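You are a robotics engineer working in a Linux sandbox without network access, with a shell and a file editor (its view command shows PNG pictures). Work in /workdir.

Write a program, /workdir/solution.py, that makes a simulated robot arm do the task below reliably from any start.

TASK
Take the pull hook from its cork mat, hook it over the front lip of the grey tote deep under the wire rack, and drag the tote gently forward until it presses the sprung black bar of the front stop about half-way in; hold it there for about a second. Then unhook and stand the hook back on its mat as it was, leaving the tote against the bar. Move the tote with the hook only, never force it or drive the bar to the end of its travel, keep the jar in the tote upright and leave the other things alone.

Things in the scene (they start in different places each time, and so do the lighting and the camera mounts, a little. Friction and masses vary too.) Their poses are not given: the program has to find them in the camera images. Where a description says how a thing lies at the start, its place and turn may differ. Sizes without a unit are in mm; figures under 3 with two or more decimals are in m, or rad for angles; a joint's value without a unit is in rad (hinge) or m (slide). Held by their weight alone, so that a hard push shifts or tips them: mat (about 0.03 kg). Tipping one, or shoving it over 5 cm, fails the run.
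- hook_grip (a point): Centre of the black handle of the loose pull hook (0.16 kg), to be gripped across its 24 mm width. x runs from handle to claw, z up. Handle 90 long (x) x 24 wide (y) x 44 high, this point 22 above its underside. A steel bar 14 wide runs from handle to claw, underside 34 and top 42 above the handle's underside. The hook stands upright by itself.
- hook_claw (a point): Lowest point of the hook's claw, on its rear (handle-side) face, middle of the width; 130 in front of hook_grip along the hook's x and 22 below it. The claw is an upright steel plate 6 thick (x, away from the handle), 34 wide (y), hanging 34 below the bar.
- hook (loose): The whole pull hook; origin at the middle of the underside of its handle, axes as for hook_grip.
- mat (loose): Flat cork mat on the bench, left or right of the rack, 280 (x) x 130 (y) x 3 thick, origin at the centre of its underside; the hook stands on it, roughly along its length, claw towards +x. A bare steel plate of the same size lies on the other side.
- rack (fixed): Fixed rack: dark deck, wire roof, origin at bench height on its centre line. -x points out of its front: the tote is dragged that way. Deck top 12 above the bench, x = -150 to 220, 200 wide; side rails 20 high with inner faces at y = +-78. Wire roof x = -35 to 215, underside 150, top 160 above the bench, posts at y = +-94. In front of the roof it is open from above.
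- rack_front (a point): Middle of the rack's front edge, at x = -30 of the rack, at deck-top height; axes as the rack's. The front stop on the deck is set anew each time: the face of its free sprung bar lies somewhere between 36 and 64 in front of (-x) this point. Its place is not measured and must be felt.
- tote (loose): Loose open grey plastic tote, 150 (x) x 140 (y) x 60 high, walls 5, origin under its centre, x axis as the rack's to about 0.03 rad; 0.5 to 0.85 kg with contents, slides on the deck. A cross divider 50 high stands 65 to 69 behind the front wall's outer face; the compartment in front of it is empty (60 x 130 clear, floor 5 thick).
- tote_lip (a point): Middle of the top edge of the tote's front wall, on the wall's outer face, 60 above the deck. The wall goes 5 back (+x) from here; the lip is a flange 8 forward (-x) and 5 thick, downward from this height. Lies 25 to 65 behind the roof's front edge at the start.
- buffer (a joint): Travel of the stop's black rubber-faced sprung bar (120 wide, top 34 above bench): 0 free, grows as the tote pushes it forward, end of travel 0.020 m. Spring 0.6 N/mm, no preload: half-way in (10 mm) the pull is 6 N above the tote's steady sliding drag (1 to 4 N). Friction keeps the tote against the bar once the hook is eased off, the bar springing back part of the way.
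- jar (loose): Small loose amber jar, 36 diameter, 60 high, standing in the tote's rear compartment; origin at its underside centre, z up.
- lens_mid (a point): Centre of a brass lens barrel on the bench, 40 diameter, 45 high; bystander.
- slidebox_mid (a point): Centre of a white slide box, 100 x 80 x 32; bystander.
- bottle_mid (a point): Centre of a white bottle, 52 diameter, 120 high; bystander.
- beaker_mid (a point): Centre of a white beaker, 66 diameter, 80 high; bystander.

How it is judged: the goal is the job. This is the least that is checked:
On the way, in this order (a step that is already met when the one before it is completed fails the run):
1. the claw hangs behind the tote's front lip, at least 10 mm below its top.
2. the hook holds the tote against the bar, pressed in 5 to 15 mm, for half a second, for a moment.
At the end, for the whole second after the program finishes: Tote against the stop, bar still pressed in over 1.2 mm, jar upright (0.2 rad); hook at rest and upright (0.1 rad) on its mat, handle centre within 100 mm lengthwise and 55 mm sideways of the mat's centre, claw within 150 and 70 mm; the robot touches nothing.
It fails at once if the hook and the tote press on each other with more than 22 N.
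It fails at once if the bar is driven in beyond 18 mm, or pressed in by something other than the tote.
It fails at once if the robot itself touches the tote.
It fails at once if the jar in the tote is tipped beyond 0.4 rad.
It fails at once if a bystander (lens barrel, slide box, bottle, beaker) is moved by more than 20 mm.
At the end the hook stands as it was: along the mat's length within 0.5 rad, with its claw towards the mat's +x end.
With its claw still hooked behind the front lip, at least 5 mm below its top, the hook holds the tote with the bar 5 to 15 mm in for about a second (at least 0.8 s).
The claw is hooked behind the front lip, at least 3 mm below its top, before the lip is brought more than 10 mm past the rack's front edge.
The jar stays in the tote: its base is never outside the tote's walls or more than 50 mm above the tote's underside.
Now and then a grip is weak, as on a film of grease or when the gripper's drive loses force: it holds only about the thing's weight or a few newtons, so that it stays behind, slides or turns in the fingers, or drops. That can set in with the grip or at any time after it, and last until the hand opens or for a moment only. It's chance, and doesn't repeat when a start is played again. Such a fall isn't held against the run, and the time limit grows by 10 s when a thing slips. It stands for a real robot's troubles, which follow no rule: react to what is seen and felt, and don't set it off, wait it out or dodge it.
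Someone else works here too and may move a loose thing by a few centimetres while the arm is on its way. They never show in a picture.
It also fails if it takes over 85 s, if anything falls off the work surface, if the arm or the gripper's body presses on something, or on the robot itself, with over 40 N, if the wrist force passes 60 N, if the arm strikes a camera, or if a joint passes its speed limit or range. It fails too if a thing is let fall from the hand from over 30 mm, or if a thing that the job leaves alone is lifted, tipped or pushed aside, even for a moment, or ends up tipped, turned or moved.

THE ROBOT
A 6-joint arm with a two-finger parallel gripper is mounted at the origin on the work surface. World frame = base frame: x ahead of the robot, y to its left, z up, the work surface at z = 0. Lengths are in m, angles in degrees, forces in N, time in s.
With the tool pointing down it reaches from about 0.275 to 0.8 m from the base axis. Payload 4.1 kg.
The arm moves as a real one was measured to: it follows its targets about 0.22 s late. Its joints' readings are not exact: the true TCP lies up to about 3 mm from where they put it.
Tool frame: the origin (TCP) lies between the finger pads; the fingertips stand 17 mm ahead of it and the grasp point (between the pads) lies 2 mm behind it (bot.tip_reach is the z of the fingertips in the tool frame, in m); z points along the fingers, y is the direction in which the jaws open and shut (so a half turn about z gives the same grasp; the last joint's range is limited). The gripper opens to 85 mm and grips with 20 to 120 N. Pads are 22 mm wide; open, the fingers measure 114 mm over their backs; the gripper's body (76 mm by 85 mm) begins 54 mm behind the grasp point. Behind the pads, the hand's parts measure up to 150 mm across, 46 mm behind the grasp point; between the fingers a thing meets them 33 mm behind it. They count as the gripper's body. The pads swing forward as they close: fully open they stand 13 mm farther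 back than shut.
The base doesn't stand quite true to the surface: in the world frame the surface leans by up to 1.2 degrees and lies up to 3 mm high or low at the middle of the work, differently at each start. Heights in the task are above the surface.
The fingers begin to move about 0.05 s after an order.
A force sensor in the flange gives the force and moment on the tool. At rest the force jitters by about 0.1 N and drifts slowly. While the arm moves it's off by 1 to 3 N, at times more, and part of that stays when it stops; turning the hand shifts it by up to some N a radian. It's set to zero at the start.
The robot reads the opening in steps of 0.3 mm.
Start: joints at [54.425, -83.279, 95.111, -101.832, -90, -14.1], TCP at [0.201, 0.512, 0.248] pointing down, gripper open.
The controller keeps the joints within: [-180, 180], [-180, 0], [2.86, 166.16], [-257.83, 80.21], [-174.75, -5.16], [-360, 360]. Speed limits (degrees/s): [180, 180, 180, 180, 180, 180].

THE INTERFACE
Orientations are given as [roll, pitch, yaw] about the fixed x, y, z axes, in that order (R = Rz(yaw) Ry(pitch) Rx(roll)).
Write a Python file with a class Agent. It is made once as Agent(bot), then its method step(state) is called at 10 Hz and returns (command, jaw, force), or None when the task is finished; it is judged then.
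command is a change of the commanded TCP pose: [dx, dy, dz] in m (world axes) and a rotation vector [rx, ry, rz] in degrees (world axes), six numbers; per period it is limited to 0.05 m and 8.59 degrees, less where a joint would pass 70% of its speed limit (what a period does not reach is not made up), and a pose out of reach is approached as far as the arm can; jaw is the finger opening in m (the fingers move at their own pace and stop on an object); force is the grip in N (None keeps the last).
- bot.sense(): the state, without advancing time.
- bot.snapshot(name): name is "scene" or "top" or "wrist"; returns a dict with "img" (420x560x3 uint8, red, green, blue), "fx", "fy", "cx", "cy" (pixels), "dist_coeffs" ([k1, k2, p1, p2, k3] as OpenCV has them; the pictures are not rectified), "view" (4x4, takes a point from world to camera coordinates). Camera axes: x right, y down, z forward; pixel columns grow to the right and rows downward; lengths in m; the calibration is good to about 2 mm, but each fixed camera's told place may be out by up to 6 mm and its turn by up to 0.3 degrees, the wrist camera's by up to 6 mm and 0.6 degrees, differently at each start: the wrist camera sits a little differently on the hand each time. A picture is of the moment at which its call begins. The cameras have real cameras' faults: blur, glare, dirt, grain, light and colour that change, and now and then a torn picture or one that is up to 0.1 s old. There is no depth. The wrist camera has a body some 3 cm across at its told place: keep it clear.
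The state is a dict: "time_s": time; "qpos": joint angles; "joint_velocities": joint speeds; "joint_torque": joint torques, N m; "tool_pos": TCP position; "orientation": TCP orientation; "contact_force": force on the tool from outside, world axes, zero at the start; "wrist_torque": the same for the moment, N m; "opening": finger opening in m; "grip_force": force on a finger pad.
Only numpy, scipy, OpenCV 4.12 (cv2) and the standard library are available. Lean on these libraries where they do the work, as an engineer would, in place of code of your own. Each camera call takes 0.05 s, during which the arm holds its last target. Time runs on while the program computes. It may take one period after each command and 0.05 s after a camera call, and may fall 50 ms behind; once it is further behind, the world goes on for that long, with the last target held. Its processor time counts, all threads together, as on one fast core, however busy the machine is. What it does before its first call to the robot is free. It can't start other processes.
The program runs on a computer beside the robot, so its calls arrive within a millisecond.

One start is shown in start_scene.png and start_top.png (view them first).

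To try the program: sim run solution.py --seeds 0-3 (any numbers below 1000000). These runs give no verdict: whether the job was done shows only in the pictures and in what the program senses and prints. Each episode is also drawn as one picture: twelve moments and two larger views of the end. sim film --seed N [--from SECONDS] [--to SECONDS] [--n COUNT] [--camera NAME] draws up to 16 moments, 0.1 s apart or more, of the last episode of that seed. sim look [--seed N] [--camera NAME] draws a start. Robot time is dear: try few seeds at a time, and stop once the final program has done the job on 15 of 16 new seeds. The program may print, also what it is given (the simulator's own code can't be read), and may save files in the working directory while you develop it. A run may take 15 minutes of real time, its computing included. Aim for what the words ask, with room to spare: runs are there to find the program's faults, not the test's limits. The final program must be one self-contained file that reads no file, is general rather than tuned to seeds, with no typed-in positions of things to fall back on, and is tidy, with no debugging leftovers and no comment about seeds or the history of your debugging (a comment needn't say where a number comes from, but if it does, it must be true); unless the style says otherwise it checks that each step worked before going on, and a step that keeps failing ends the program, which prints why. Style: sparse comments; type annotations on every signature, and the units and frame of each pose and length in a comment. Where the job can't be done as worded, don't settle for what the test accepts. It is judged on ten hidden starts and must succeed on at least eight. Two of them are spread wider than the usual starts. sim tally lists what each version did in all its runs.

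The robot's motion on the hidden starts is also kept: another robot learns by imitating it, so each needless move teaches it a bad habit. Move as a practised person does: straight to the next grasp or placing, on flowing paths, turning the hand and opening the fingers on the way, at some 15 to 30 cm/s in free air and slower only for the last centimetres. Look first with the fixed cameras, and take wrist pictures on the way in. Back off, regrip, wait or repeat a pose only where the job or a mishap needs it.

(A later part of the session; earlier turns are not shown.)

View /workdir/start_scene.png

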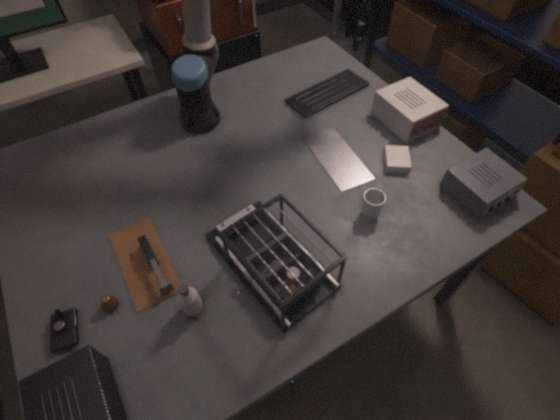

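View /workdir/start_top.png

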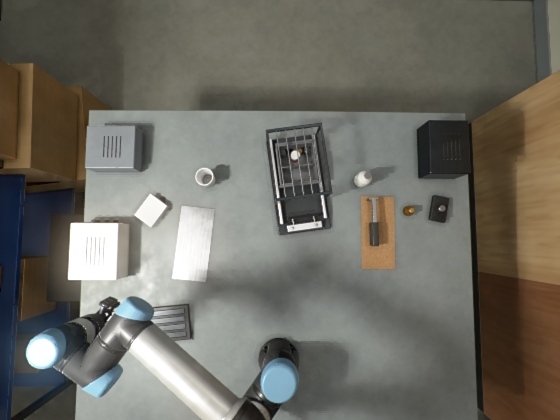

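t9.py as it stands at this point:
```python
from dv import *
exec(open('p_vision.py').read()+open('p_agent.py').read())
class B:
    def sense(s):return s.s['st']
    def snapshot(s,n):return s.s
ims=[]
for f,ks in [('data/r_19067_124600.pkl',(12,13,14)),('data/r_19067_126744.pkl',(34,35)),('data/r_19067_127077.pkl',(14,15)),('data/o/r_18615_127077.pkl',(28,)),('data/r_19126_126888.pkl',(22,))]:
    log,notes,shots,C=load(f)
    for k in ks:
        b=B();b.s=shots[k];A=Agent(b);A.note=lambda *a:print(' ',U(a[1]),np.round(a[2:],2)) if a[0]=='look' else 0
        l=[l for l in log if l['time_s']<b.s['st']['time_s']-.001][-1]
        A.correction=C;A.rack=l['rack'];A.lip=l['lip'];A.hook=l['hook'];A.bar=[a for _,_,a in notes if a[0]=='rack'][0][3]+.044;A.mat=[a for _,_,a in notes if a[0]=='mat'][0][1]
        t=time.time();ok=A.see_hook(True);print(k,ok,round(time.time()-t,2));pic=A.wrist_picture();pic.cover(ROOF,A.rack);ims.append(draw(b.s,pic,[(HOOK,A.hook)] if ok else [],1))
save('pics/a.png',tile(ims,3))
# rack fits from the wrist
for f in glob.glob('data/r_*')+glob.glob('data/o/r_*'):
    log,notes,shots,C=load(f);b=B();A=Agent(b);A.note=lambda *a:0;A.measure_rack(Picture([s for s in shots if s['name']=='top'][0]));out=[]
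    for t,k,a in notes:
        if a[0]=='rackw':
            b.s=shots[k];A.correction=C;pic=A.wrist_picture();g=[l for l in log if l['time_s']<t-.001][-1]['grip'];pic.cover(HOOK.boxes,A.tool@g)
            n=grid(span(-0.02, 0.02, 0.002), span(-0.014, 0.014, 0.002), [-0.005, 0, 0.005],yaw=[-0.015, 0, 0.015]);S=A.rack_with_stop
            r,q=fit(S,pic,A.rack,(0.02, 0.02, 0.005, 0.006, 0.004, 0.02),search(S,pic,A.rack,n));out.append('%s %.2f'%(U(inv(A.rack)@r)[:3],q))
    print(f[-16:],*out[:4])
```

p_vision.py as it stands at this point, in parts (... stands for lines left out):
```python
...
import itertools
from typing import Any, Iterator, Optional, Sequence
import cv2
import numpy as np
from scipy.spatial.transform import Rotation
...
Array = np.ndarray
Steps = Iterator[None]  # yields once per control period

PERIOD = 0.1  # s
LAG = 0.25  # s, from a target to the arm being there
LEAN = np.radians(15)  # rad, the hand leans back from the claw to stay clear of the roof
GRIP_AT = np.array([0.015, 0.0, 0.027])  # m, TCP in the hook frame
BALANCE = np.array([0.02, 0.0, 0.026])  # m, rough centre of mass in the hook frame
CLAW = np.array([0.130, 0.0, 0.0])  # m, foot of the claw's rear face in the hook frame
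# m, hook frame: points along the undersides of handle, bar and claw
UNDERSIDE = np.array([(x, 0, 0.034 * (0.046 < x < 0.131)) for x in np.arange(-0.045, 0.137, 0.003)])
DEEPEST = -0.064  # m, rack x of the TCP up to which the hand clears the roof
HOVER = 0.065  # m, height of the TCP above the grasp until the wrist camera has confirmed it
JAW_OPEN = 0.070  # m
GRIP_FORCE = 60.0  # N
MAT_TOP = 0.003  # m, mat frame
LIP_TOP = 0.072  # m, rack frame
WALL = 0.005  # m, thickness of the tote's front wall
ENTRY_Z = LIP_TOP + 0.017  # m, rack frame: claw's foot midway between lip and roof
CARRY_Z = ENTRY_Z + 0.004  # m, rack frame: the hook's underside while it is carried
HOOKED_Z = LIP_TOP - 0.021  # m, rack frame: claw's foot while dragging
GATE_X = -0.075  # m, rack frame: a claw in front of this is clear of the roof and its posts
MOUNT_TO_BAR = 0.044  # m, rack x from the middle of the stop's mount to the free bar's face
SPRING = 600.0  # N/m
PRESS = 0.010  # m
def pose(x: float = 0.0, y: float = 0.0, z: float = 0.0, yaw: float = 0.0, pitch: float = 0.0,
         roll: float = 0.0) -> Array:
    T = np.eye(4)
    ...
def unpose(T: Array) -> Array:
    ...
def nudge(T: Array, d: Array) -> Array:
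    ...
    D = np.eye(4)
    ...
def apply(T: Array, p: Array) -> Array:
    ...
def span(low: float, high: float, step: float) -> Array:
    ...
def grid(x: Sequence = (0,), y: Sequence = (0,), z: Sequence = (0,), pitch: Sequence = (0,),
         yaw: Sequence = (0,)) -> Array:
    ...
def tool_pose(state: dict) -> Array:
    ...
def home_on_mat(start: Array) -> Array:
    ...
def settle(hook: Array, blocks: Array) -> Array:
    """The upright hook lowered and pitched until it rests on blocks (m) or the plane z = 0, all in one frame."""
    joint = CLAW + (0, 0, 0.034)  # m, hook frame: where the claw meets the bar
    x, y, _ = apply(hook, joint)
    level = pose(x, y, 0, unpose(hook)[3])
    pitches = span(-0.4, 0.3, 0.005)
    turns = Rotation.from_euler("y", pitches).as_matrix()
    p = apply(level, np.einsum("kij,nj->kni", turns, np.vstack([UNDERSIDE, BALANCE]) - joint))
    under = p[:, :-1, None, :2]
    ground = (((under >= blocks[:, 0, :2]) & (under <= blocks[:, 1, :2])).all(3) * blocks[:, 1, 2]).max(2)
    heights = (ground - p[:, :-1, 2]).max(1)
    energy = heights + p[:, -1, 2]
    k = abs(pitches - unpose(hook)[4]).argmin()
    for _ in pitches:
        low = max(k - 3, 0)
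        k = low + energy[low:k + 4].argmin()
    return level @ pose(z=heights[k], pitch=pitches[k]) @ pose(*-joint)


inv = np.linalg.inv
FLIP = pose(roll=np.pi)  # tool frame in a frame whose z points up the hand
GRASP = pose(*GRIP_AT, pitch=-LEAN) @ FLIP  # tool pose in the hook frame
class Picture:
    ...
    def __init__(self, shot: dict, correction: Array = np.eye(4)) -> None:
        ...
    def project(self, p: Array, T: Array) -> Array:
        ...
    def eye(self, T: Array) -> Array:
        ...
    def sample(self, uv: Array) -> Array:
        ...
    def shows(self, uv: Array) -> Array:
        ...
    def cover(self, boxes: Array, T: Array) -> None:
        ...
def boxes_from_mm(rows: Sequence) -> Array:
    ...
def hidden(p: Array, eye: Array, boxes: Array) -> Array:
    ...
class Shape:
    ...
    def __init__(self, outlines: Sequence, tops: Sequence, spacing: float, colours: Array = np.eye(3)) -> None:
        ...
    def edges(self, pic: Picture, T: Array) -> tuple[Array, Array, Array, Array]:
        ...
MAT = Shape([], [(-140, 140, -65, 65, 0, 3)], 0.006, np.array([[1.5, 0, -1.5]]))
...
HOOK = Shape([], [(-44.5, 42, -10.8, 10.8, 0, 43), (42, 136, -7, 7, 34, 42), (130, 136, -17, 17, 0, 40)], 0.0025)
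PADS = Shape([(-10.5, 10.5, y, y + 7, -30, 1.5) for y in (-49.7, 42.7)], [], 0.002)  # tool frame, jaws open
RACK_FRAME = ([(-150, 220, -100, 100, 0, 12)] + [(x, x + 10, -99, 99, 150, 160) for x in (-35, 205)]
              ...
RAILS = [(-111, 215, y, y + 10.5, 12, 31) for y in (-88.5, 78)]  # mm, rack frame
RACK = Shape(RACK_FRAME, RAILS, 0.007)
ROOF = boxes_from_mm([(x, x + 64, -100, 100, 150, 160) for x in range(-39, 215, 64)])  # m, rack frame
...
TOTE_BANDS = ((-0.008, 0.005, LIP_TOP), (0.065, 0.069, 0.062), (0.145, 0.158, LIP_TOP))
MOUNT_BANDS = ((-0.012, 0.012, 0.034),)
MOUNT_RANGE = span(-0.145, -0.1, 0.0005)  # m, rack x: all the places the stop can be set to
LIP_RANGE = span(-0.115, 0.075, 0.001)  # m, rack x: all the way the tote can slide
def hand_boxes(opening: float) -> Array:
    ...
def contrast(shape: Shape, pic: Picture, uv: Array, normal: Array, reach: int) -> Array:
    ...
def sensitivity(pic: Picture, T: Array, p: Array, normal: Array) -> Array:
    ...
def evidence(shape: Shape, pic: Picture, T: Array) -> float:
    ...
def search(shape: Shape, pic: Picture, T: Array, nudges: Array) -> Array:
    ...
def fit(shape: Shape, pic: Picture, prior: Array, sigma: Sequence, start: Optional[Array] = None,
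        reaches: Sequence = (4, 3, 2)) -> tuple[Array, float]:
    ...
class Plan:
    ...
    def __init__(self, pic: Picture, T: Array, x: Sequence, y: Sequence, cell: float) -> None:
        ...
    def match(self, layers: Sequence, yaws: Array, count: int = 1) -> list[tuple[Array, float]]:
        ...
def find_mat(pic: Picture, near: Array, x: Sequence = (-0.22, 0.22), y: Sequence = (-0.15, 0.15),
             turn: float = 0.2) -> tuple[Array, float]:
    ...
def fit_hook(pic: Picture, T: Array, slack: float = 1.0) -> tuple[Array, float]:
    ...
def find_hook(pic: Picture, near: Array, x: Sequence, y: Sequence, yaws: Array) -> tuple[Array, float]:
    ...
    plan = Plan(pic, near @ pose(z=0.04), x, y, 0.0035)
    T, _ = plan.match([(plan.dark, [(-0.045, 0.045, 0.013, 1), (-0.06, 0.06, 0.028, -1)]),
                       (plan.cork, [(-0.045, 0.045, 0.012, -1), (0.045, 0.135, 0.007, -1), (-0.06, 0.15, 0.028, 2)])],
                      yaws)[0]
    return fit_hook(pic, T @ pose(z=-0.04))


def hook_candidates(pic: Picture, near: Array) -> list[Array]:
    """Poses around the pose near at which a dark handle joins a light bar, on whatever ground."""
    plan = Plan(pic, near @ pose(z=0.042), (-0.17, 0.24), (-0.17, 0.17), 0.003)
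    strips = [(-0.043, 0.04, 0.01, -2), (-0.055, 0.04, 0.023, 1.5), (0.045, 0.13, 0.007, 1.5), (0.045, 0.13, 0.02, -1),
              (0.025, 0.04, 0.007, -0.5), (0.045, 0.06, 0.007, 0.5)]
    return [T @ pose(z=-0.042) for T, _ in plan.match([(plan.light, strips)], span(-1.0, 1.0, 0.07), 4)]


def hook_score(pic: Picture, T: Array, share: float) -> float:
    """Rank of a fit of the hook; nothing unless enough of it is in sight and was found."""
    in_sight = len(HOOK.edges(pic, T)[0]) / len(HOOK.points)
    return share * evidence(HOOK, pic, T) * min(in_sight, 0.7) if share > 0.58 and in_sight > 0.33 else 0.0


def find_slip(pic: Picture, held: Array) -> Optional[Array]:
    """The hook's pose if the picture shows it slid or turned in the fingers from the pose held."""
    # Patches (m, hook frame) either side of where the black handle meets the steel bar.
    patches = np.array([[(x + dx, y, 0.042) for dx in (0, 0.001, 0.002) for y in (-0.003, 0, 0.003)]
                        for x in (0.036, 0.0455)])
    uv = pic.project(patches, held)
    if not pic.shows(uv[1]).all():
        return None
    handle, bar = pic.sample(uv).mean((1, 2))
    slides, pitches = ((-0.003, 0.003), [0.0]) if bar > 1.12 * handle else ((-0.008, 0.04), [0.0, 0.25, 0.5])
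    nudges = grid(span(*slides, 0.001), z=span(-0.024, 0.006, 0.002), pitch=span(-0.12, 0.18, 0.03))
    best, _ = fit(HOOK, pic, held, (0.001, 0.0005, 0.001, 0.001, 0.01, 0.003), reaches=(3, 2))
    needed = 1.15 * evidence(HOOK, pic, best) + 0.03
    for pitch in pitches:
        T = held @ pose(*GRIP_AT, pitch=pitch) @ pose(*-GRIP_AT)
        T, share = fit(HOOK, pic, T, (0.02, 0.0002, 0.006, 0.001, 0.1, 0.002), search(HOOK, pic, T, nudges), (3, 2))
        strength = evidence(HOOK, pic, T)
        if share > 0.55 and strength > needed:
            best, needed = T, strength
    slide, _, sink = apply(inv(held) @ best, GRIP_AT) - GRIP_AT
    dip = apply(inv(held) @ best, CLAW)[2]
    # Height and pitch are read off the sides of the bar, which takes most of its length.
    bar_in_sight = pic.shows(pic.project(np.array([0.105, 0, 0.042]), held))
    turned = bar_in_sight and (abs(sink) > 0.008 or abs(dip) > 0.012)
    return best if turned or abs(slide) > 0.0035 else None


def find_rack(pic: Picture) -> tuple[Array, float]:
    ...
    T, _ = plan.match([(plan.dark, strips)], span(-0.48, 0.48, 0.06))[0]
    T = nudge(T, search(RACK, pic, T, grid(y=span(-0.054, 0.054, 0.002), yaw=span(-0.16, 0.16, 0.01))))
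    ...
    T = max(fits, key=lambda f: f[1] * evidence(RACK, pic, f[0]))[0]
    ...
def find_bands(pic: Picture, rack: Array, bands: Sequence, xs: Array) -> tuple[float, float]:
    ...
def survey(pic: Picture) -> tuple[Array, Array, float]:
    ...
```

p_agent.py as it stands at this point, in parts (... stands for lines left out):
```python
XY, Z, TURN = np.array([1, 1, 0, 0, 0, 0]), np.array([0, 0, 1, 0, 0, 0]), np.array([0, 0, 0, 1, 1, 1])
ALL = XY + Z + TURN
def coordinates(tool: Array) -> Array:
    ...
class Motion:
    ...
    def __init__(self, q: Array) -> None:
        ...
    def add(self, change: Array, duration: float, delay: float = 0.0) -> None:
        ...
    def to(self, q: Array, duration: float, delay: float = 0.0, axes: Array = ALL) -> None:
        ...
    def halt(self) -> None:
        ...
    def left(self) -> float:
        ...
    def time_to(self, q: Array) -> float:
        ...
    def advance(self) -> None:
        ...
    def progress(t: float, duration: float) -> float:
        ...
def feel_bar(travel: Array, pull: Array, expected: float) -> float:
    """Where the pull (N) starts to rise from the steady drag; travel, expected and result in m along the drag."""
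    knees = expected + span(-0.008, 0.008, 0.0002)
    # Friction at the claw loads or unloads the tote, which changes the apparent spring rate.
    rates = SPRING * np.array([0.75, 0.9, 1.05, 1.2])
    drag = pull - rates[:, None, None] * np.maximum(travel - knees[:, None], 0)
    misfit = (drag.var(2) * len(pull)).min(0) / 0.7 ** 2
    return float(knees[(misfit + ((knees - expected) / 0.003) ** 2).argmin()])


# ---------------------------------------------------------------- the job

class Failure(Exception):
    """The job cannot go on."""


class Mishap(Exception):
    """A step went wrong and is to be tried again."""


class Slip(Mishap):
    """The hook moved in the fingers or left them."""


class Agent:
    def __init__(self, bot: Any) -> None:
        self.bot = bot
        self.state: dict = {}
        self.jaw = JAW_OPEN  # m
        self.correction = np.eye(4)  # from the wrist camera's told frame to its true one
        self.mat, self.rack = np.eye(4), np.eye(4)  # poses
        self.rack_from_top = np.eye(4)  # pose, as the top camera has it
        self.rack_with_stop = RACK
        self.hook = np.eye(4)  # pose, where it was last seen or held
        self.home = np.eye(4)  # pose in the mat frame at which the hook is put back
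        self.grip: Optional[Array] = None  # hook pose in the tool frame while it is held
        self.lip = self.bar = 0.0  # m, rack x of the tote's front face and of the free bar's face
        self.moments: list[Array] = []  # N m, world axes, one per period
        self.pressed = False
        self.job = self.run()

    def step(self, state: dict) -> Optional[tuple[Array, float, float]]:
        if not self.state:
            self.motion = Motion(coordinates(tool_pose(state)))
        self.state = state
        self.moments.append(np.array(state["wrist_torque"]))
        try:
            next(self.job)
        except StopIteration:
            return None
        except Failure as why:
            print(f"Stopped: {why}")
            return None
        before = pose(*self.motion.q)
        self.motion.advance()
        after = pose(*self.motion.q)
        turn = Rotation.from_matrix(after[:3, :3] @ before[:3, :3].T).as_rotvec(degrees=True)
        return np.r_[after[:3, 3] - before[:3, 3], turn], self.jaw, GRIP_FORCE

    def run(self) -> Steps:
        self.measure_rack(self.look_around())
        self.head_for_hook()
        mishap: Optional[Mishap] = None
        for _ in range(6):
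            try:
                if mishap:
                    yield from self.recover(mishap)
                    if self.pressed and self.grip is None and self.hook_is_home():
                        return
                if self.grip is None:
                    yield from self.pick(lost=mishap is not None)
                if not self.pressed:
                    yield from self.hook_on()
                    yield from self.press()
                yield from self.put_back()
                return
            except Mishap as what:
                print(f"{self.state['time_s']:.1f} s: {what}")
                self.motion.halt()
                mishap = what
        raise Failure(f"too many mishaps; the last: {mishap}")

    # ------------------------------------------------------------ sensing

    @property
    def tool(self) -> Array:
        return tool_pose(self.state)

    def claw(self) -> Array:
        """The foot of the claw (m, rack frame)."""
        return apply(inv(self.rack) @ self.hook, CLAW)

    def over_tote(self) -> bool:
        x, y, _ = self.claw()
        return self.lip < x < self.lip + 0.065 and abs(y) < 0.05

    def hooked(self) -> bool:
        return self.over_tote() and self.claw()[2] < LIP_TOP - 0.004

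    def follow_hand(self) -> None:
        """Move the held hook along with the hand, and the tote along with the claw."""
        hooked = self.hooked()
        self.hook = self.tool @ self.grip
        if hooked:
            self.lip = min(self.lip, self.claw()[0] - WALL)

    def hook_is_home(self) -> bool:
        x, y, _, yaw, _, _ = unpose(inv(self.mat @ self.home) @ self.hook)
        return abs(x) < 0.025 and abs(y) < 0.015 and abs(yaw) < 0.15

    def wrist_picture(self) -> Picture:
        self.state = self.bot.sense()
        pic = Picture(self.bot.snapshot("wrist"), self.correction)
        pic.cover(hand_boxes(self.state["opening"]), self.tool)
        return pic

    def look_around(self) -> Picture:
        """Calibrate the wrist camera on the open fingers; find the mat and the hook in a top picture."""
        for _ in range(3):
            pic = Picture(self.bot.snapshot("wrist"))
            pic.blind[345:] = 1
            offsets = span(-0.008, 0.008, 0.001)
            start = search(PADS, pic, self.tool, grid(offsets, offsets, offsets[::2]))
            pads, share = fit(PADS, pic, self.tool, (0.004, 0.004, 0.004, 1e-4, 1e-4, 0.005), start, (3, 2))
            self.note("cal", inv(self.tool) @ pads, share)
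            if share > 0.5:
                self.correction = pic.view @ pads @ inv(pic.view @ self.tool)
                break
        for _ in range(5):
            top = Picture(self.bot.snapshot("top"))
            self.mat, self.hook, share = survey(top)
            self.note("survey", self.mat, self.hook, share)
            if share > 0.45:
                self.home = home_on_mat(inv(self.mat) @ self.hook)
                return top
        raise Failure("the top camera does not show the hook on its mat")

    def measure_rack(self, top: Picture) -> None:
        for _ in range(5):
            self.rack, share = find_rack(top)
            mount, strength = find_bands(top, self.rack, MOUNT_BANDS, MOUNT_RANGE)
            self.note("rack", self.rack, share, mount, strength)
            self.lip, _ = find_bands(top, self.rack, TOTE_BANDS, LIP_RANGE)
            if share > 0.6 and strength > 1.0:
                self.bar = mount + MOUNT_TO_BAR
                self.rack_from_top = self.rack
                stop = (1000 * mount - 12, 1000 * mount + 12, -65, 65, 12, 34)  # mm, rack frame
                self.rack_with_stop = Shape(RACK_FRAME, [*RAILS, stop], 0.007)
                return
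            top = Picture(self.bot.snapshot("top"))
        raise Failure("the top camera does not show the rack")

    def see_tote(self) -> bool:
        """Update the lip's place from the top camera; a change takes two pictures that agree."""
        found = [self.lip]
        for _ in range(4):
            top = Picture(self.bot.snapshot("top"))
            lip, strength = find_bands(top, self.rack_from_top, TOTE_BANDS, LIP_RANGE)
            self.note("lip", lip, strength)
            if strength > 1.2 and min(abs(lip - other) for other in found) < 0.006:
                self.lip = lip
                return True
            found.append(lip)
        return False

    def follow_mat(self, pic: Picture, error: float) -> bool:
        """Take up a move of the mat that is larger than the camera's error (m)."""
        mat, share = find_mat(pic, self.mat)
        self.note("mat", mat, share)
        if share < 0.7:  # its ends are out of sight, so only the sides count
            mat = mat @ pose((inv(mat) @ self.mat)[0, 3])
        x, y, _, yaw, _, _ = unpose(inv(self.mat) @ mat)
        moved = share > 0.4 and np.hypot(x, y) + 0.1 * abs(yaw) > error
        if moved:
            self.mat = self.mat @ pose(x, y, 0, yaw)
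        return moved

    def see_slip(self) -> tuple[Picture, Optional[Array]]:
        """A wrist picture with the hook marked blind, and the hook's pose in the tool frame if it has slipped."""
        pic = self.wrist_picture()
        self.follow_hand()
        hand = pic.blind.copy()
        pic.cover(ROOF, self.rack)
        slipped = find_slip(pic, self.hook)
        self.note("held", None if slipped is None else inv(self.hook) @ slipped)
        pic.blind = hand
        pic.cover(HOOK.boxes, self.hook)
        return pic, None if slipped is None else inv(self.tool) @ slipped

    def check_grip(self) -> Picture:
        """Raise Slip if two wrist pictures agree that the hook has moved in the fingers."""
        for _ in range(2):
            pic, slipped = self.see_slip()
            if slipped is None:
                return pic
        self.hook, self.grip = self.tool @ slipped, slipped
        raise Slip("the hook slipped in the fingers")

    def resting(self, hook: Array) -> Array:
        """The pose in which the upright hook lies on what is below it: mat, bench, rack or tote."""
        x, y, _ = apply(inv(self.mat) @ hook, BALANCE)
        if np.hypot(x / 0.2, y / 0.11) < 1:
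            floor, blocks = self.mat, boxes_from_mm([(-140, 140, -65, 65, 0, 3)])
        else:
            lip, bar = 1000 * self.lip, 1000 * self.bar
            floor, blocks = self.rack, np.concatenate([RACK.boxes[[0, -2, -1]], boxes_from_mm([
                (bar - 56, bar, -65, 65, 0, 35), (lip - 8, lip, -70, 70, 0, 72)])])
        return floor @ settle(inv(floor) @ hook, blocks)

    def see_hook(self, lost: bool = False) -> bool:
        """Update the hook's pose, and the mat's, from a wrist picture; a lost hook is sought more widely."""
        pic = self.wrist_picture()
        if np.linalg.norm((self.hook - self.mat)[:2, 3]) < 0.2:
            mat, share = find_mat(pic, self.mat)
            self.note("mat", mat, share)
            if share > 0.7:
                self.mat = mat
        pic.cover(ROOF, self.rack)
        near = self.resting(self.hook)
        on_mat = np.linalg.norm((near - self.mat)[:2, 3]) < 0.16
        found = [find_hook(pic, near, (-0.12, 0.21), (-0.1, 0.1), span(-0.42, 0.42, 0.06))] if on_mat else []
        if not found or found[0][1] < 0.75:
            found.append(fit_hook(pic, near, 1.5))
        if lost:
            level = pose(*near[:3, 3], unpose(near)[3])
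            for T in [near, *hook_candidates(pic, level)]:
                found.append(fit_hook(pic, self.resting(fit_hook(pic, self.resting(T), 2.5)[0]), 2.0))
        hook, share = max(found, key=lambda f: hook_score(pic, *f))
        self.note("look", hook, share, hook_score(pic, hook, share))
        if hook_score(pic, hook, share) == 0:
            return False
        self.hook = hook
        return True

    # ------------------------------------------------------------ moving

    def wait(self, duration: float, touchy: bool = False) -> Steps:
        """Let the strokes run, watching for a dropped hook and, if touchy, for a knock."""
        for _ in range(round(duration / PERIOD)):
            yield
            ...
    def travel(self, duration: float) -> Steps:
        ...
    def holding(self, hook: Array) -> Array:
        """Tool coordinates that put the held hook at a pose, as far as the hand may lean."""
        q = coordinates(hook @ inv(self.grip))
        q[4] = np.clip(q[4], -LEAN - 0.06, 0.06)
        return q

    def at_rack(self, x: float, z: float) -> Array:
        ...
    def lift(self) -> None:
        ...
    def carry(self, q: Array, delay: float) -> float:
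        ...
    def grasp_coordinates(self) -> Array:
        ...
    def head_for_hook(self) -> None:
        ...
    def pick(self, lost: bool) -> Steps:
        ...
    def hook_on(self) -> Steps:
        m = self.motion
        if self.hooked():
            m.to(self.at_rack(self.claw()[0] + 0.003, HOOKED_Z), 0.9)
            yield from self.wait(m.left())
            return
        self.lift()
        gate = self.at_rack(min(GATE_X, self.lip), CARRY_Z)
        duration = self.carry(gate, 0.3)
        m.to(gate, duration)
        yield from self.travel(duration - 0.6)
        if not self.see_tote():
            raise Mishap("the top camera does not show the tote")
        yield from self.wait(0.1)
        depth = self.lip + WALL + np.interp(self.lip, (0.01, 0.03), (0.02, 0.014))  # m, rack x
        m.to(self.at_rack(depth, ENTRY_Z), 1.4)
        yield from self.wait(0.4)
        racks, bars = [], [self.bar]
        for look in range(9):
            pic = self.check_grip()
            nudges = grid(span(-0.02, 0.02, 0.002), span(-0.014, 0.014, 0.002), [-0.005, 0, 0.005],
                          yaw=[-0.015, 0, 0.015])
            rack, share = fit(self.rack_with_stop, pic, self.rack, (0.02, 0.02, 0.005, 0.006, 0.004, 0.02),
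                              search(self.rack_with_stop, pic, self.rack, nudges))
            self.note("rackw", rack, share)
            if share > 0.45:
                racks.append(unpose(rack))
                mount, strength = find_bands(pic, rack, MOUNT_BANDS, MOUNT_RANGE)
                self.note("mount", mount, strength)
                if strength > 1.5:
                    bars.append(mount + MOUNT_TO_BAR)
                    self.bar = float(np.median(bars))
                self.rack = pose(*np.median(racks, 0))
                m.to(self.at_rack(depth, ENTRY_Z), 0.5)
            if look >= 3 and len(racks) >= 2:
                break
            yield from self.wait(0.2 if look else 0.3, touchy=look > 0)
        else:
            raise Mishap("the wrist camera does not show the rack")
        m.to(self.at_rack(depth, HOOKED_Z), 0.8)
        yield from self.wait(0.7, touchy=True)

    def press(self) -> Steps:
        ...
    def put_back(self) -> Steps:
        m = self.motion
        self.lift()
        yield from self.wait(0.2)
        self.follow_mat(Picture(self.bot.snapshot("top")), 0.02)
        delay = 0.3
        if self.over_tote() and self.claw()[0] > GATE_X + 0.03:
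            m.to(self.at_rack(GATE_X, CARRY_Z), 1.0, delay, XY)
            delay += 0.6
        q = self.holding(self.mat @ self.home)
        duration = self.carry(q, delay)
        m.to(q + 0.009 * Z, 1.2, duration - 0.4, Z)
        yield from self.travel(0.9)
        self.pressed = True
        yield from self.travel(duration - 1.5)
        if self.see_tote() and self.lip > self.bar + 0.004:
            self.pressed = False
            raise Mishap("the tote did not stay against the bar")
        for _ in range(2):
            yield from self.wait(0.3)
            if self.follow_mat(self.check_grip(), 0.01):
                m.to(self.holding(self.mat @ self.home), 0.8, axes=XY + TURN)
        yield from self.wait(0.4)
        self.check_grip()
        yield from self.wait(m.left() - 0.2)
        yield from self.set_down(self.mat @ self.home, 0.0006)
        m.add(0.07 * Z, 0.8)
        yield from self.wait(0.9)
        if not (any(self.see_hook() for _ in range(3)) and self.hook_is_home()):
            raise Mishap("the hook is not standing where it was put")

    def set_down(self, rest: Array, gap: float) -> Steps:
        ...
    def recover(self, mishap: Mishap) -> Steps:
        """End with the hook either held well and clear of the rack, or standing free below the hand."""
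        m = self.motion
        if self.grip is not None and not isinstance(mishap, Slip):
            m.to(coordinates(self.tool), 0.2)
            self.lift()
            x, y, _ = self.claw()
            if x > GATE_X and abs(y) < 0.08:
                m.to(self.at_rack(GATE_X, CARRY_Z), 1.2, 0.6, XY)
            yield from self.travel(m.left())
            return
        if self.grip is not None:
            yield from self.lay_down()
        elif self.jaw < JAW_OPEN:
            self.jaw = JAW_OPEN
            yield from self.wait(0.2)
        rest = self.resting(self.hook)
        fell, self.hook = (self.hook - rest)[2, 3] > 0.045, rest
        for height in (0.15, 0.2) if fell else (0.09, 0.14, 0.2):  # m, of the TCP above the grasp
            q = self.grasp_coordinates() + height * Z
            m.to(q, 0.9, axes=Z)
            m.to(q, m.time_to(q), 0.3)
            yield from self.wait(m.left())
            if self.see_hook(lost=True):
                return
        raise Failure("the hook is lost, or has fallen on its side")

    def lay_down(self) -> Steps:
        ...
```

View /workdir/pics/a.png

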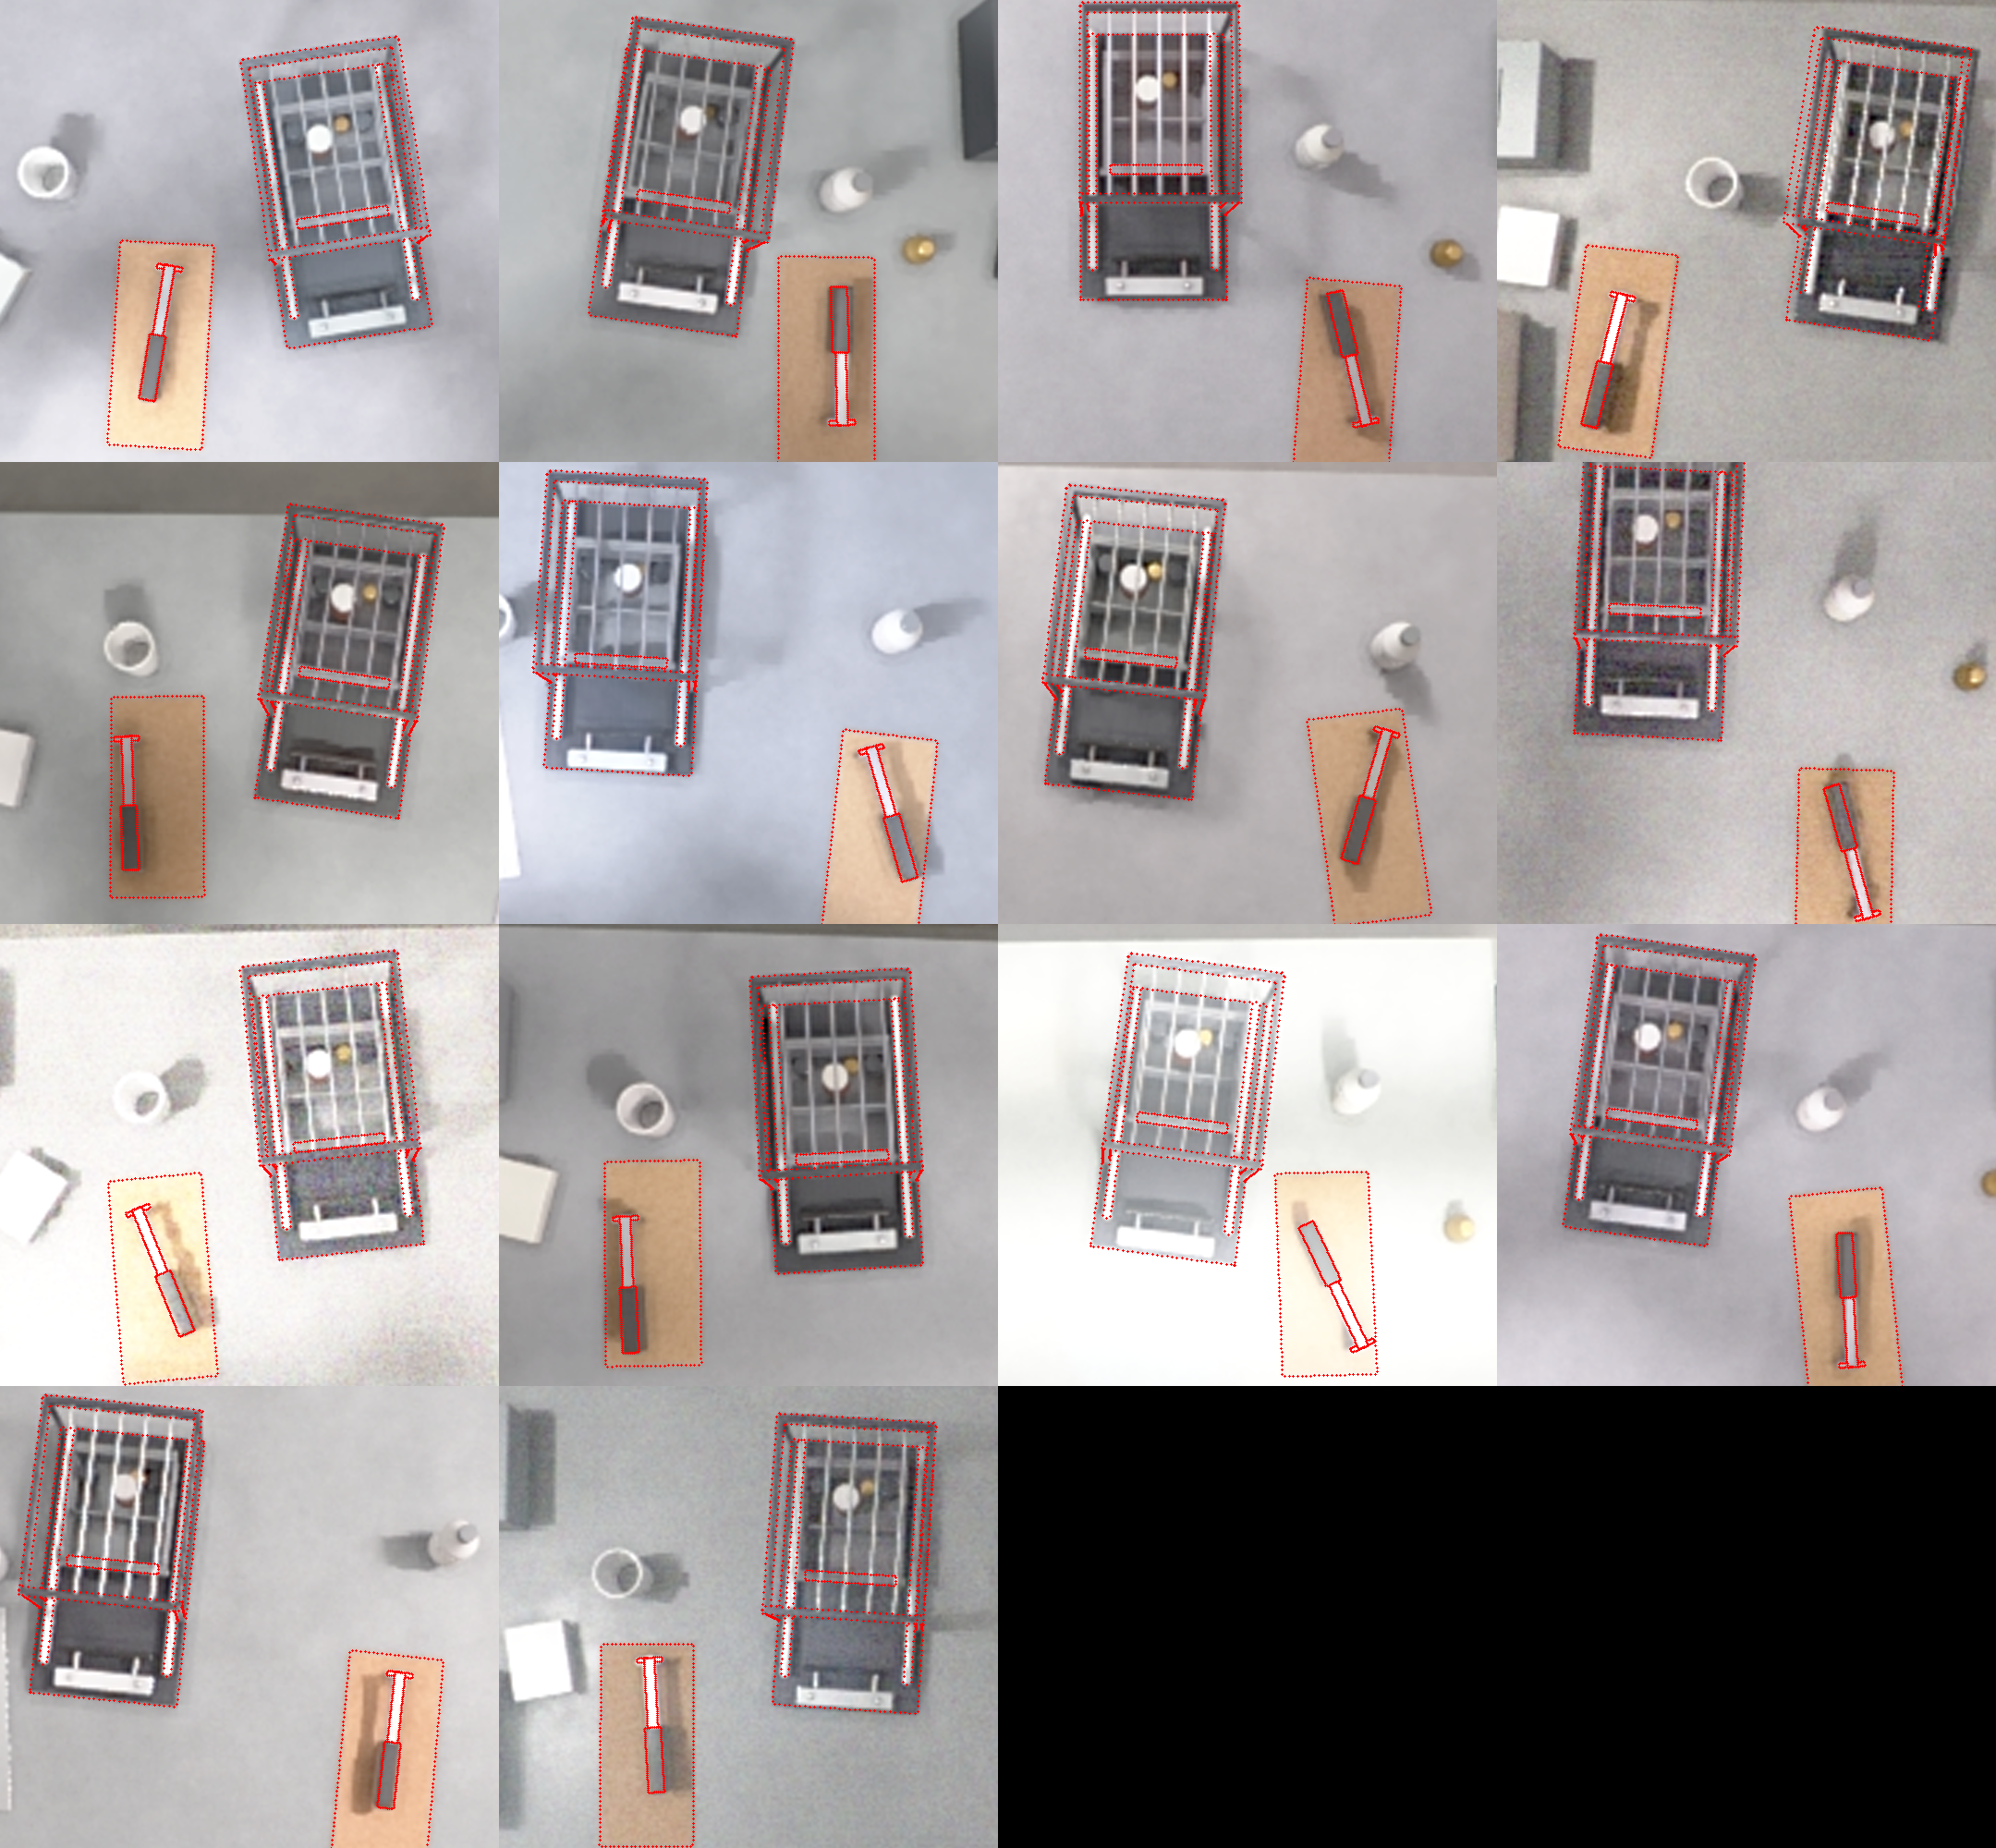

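```bash
cd /workdir; export OPENBLAS_NUM_THREADS=1; sed -i 's/^# rack fits from the wrist/if len(sys.argv)<2: sys.exit()/' t9.py; python3 t9.py >/dev/null
```

View /workdir/pics/a.png

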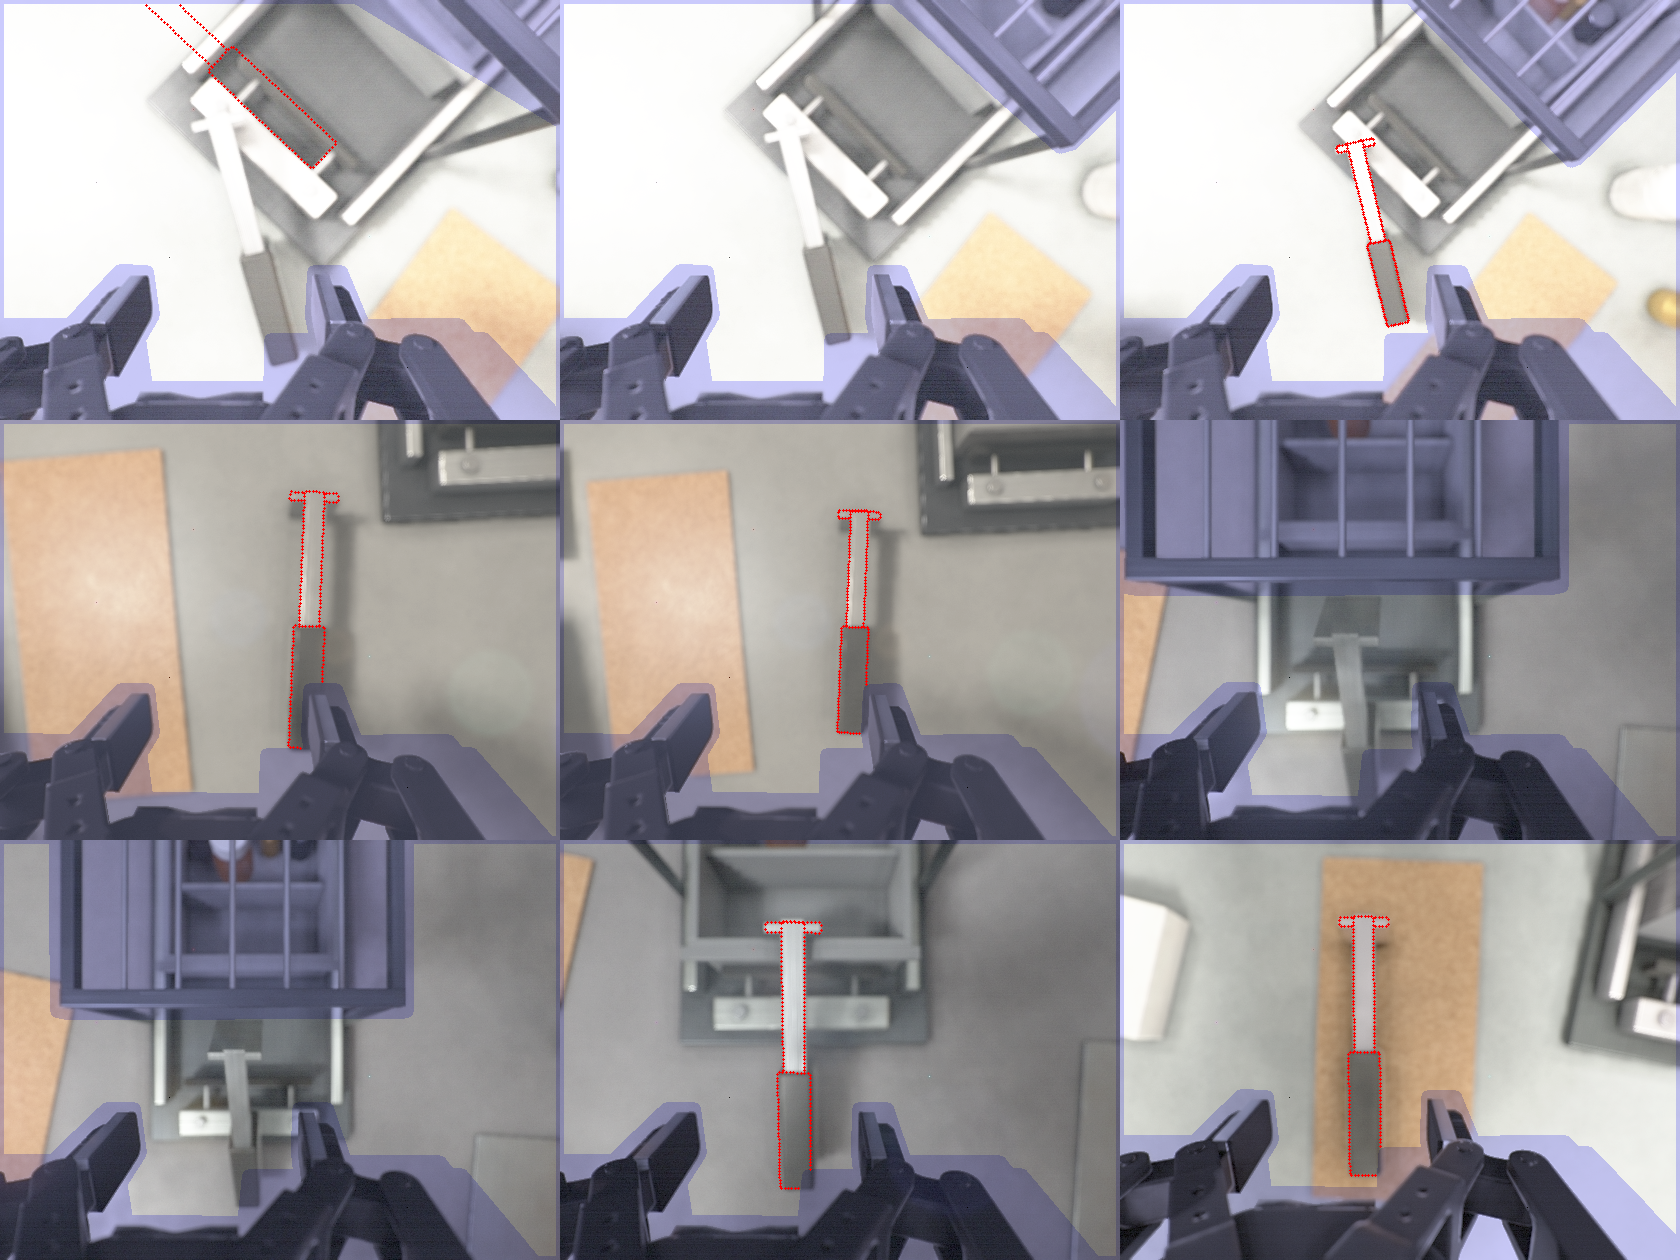

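```bash
cd /workdir; export OPENBLAS_NUM_THREADS=1; python3 - <<'E'
def rep(a,b,n=1):
    global s
    assert s.count(a)==n,(a,s.count(a))
    s=s.replace(a,b)
def cut(a,b,new):
    global s
    i=s.index(a);j=s.index(b,i);s=s[:i]+new+s[j:]
s=open('p_vision.py').read()
rep("pitches = span(-0.4, 0.3, 0.005)","pitches = span(-0.65, 0.3, 0.005)")
rep('''    joint = CLAW + (0, 0, 0.034)  # m, hook frame: where the claw meets the bar
    x, y, _ = apply(hook, joint)
''','''    x, y, _ = apply(hook, NECK)
''')
rep("BALANCE]) - joint))","BALANCE]) - NECK))");rep("pose(*-joint)","pose(*-NECK)")
rep("CLAW = np.array","NECK = np.array([0.042, 0.0, 0.042])  # m, hook frame: where the top of the bar meets the handle\nCLAW = np.array")
cut("def hook_candidates","def find_slip",'''def neck_candidates(pic: Picture, near: Array) -> list[Array]:
    """Poses of places around the pose near at which a dark handle joins a light bar, on whatever ground."""
    plan = Plan(pic, near @ pose(z=NECK[2]), (-0.2, 0.24), (-0.17, 0.17), 0.003)
    whole = [(-0.085, -0.003, 0.01, -2), (-0.097, -0.003, 0.023, 1.5), (0.003, 0.088, 0.007, 1.5), (0.003, 0.088, 0.02, -1),
             (-0.018, -0.003, 0.007, -0.5), (0.003, 0.018, 0.007, 0.5)]
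    middle = [(-0.04, -0.003, 0.01, -2), (-0.04, -0.003, 0.02, 1), (0.003, 0.06, 0.007, 2), (0.003, 0.06, 0.016, -1)]
    return [T for strips in (whole, middle) for T, _ in plan.match([(plan.light, strips)], span(-1.0, 1.0, 0.08), 5)]


def hook_score(pic: Picture, T: Array, share: float, needed: float) -> float:
    """Rank of a fit of the hook at the pose T; nothing unless the needed part of it is in sight."""
    in_sight = len(HOOK.edges(pic, T)[0]) / len(HOOK.points)
    return share * evidence(HOOK, pic, T) * min(in_sight, 0.7) if share > 0.55 and in_sight > needed else 0.0


''')
open('p_vision.py','w').write(s)
s=open('p_agent.py').read()
cut("        if lost:\n            level","    # ------------------------------------------------------------ moving",'''        if lost:
            found.append(fit_hook(pic, self.resting(fit_hook(pic, near, 2.5)[0]), 2.0))
        ranked = [(hook_score(pic, T, share, 0.3), T) for T, share in found]
        if lost and max(score for score, _ in ranked) < 0.25:
            ranked += [(hook_score(pic, T, share, 0.55), T) for T, share in self.fallen_hooks(pic, near)]
        score, hook = max(ranked, key=lambda entry: entry[0])
        self.note("look", hook, score)
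        if score > 0:
            self.hook = hook
        return score > 0

    def fallen_hooks(self, pic: Picture, near: Array) -> Iterator[tuple[Array, float]]:
        """Poses and fits of all that looks like the hook, resting level or leaning, around the pose near."""
        eye = pic.eye(np.eye(4))
        for neck in neck_candidates(pic, pose(*near[:3, 3], unpose(near)[3])):
            tried: list[float] = []
            for pitch in (0.0, -0.5):
                T = neck @ pose(pitch=pitch) @ pose(*-NECK)
                for _ in range(2):  # settle it, then slide it back onto its line of sight
                    T = self.resting(T)
                    here, ray = apply(T, NECK), neck[:3, 3] - eye
                    T[:3, 3] += eye + ray * (here[2] - eye[2]) / ray[2] - here
                if all(abs(unpose(T)[4] - other) > 0.05 for other in tried):
                    tried.append(unpose(T)[4])
                    yield fit_hook(pic, self.resting(fit_hook(pic, T, 2.0)[0]), 2.0)

''')
rep("span(-0.02, 0.02, 0.002), span(-0.014, 0.014, 0.002), [-0.005, 0, 0.005],","span(-0.016, 0.016, 0.002), span(-0.024, 0.024, 0.002), [-0.005, 0, 0.005],")
rep('''            nudges = grid(span(-0.016, 0.016, 0.002), span(-0.024, 0.024, 0.002), [-0.005, 0, 0.005],
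                          yaw=[-0.015, 0, 0.015])
''','''            x, y = (0.012, 0.012) if len(racks) > 1 else (0.016, 0.024)  # m, how far to search
            nudges = grid(span(-x, x, 0.002), span(-y, y, 0.002), [-0.005, 0, 0.005], yaw=[-0.015, 0, 0.015])
''')
rep("q[4] = np.clip(q[4], -LEAN - 0.06, 0.06)","q[4] = np.clip(q[4], -LEAN - 0.06, LEAN)")
rep('''        self.lift()
        gate = self.at_rack(min(GATE_X, self.lip), CARRY_Z)
''','''        gate = self.at_rack(min(GATE_X, self.lip), CARRY_Z)
        if gate[4] > (-0.17 if self.lip > -0.02 else 0.05):
            raise Slip("the hook sits too steeply in the fingers to pass under the roof")
        self.lift()
''')
rep('''        for height in (0.15, 0.2) if fell else (0.09, 0.14, 0.2):  # m, of the TCP above the grasp
            q = self.grasp_coordinates() + height * Z
''','''        for height in (0.19, 0.14, 0.23) if fell else (0.09, 0.14, 0.2):  # m, of the TCP above the grasp
            q = self.grasp_coordinates() + height * Z
            q[:2] -= 0.3 * (height - 0.09) * self.hook[:2, 0]
''')
open('p_agent.py','w').write(s)
E
python3 t9.py
```

View /workdir/pics/a.png

```text
  [ 507.5 -126.3   41.3   82.2    0.     0.1] [0.21]
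12 True 0.82
  [ 401.  -200.8   10.2   50.2   -4.     0.1] [0.23]
13 True 0.76
  [ 404.5 -197.1    8.9   49.8  -11.4   -1.2] [0.32]
14 True 0.09
  [381.6 278.8   1.9 -12.6   0.1   0.2] [0.2]
34 True 1.0
  [380.8 278.9   4.1 -12.4   0.2   0.2] [0.2]
35 True 0.85
  [476.  -41.3  37.3   5.3  -0.6   0.2] [0.]
14 False 0.84
  [478.4 -37.7  36.5  11.6  -0.6   0.1] [0.]
15 False 0.83
  [377.3 -51.5  11.8   6.9 -13.1   0.3] [0.32]
28 True 0.09
  [480.5 275.2   5.7   4.7   0.6   0.1] [0.34]
22 True 0.12
```

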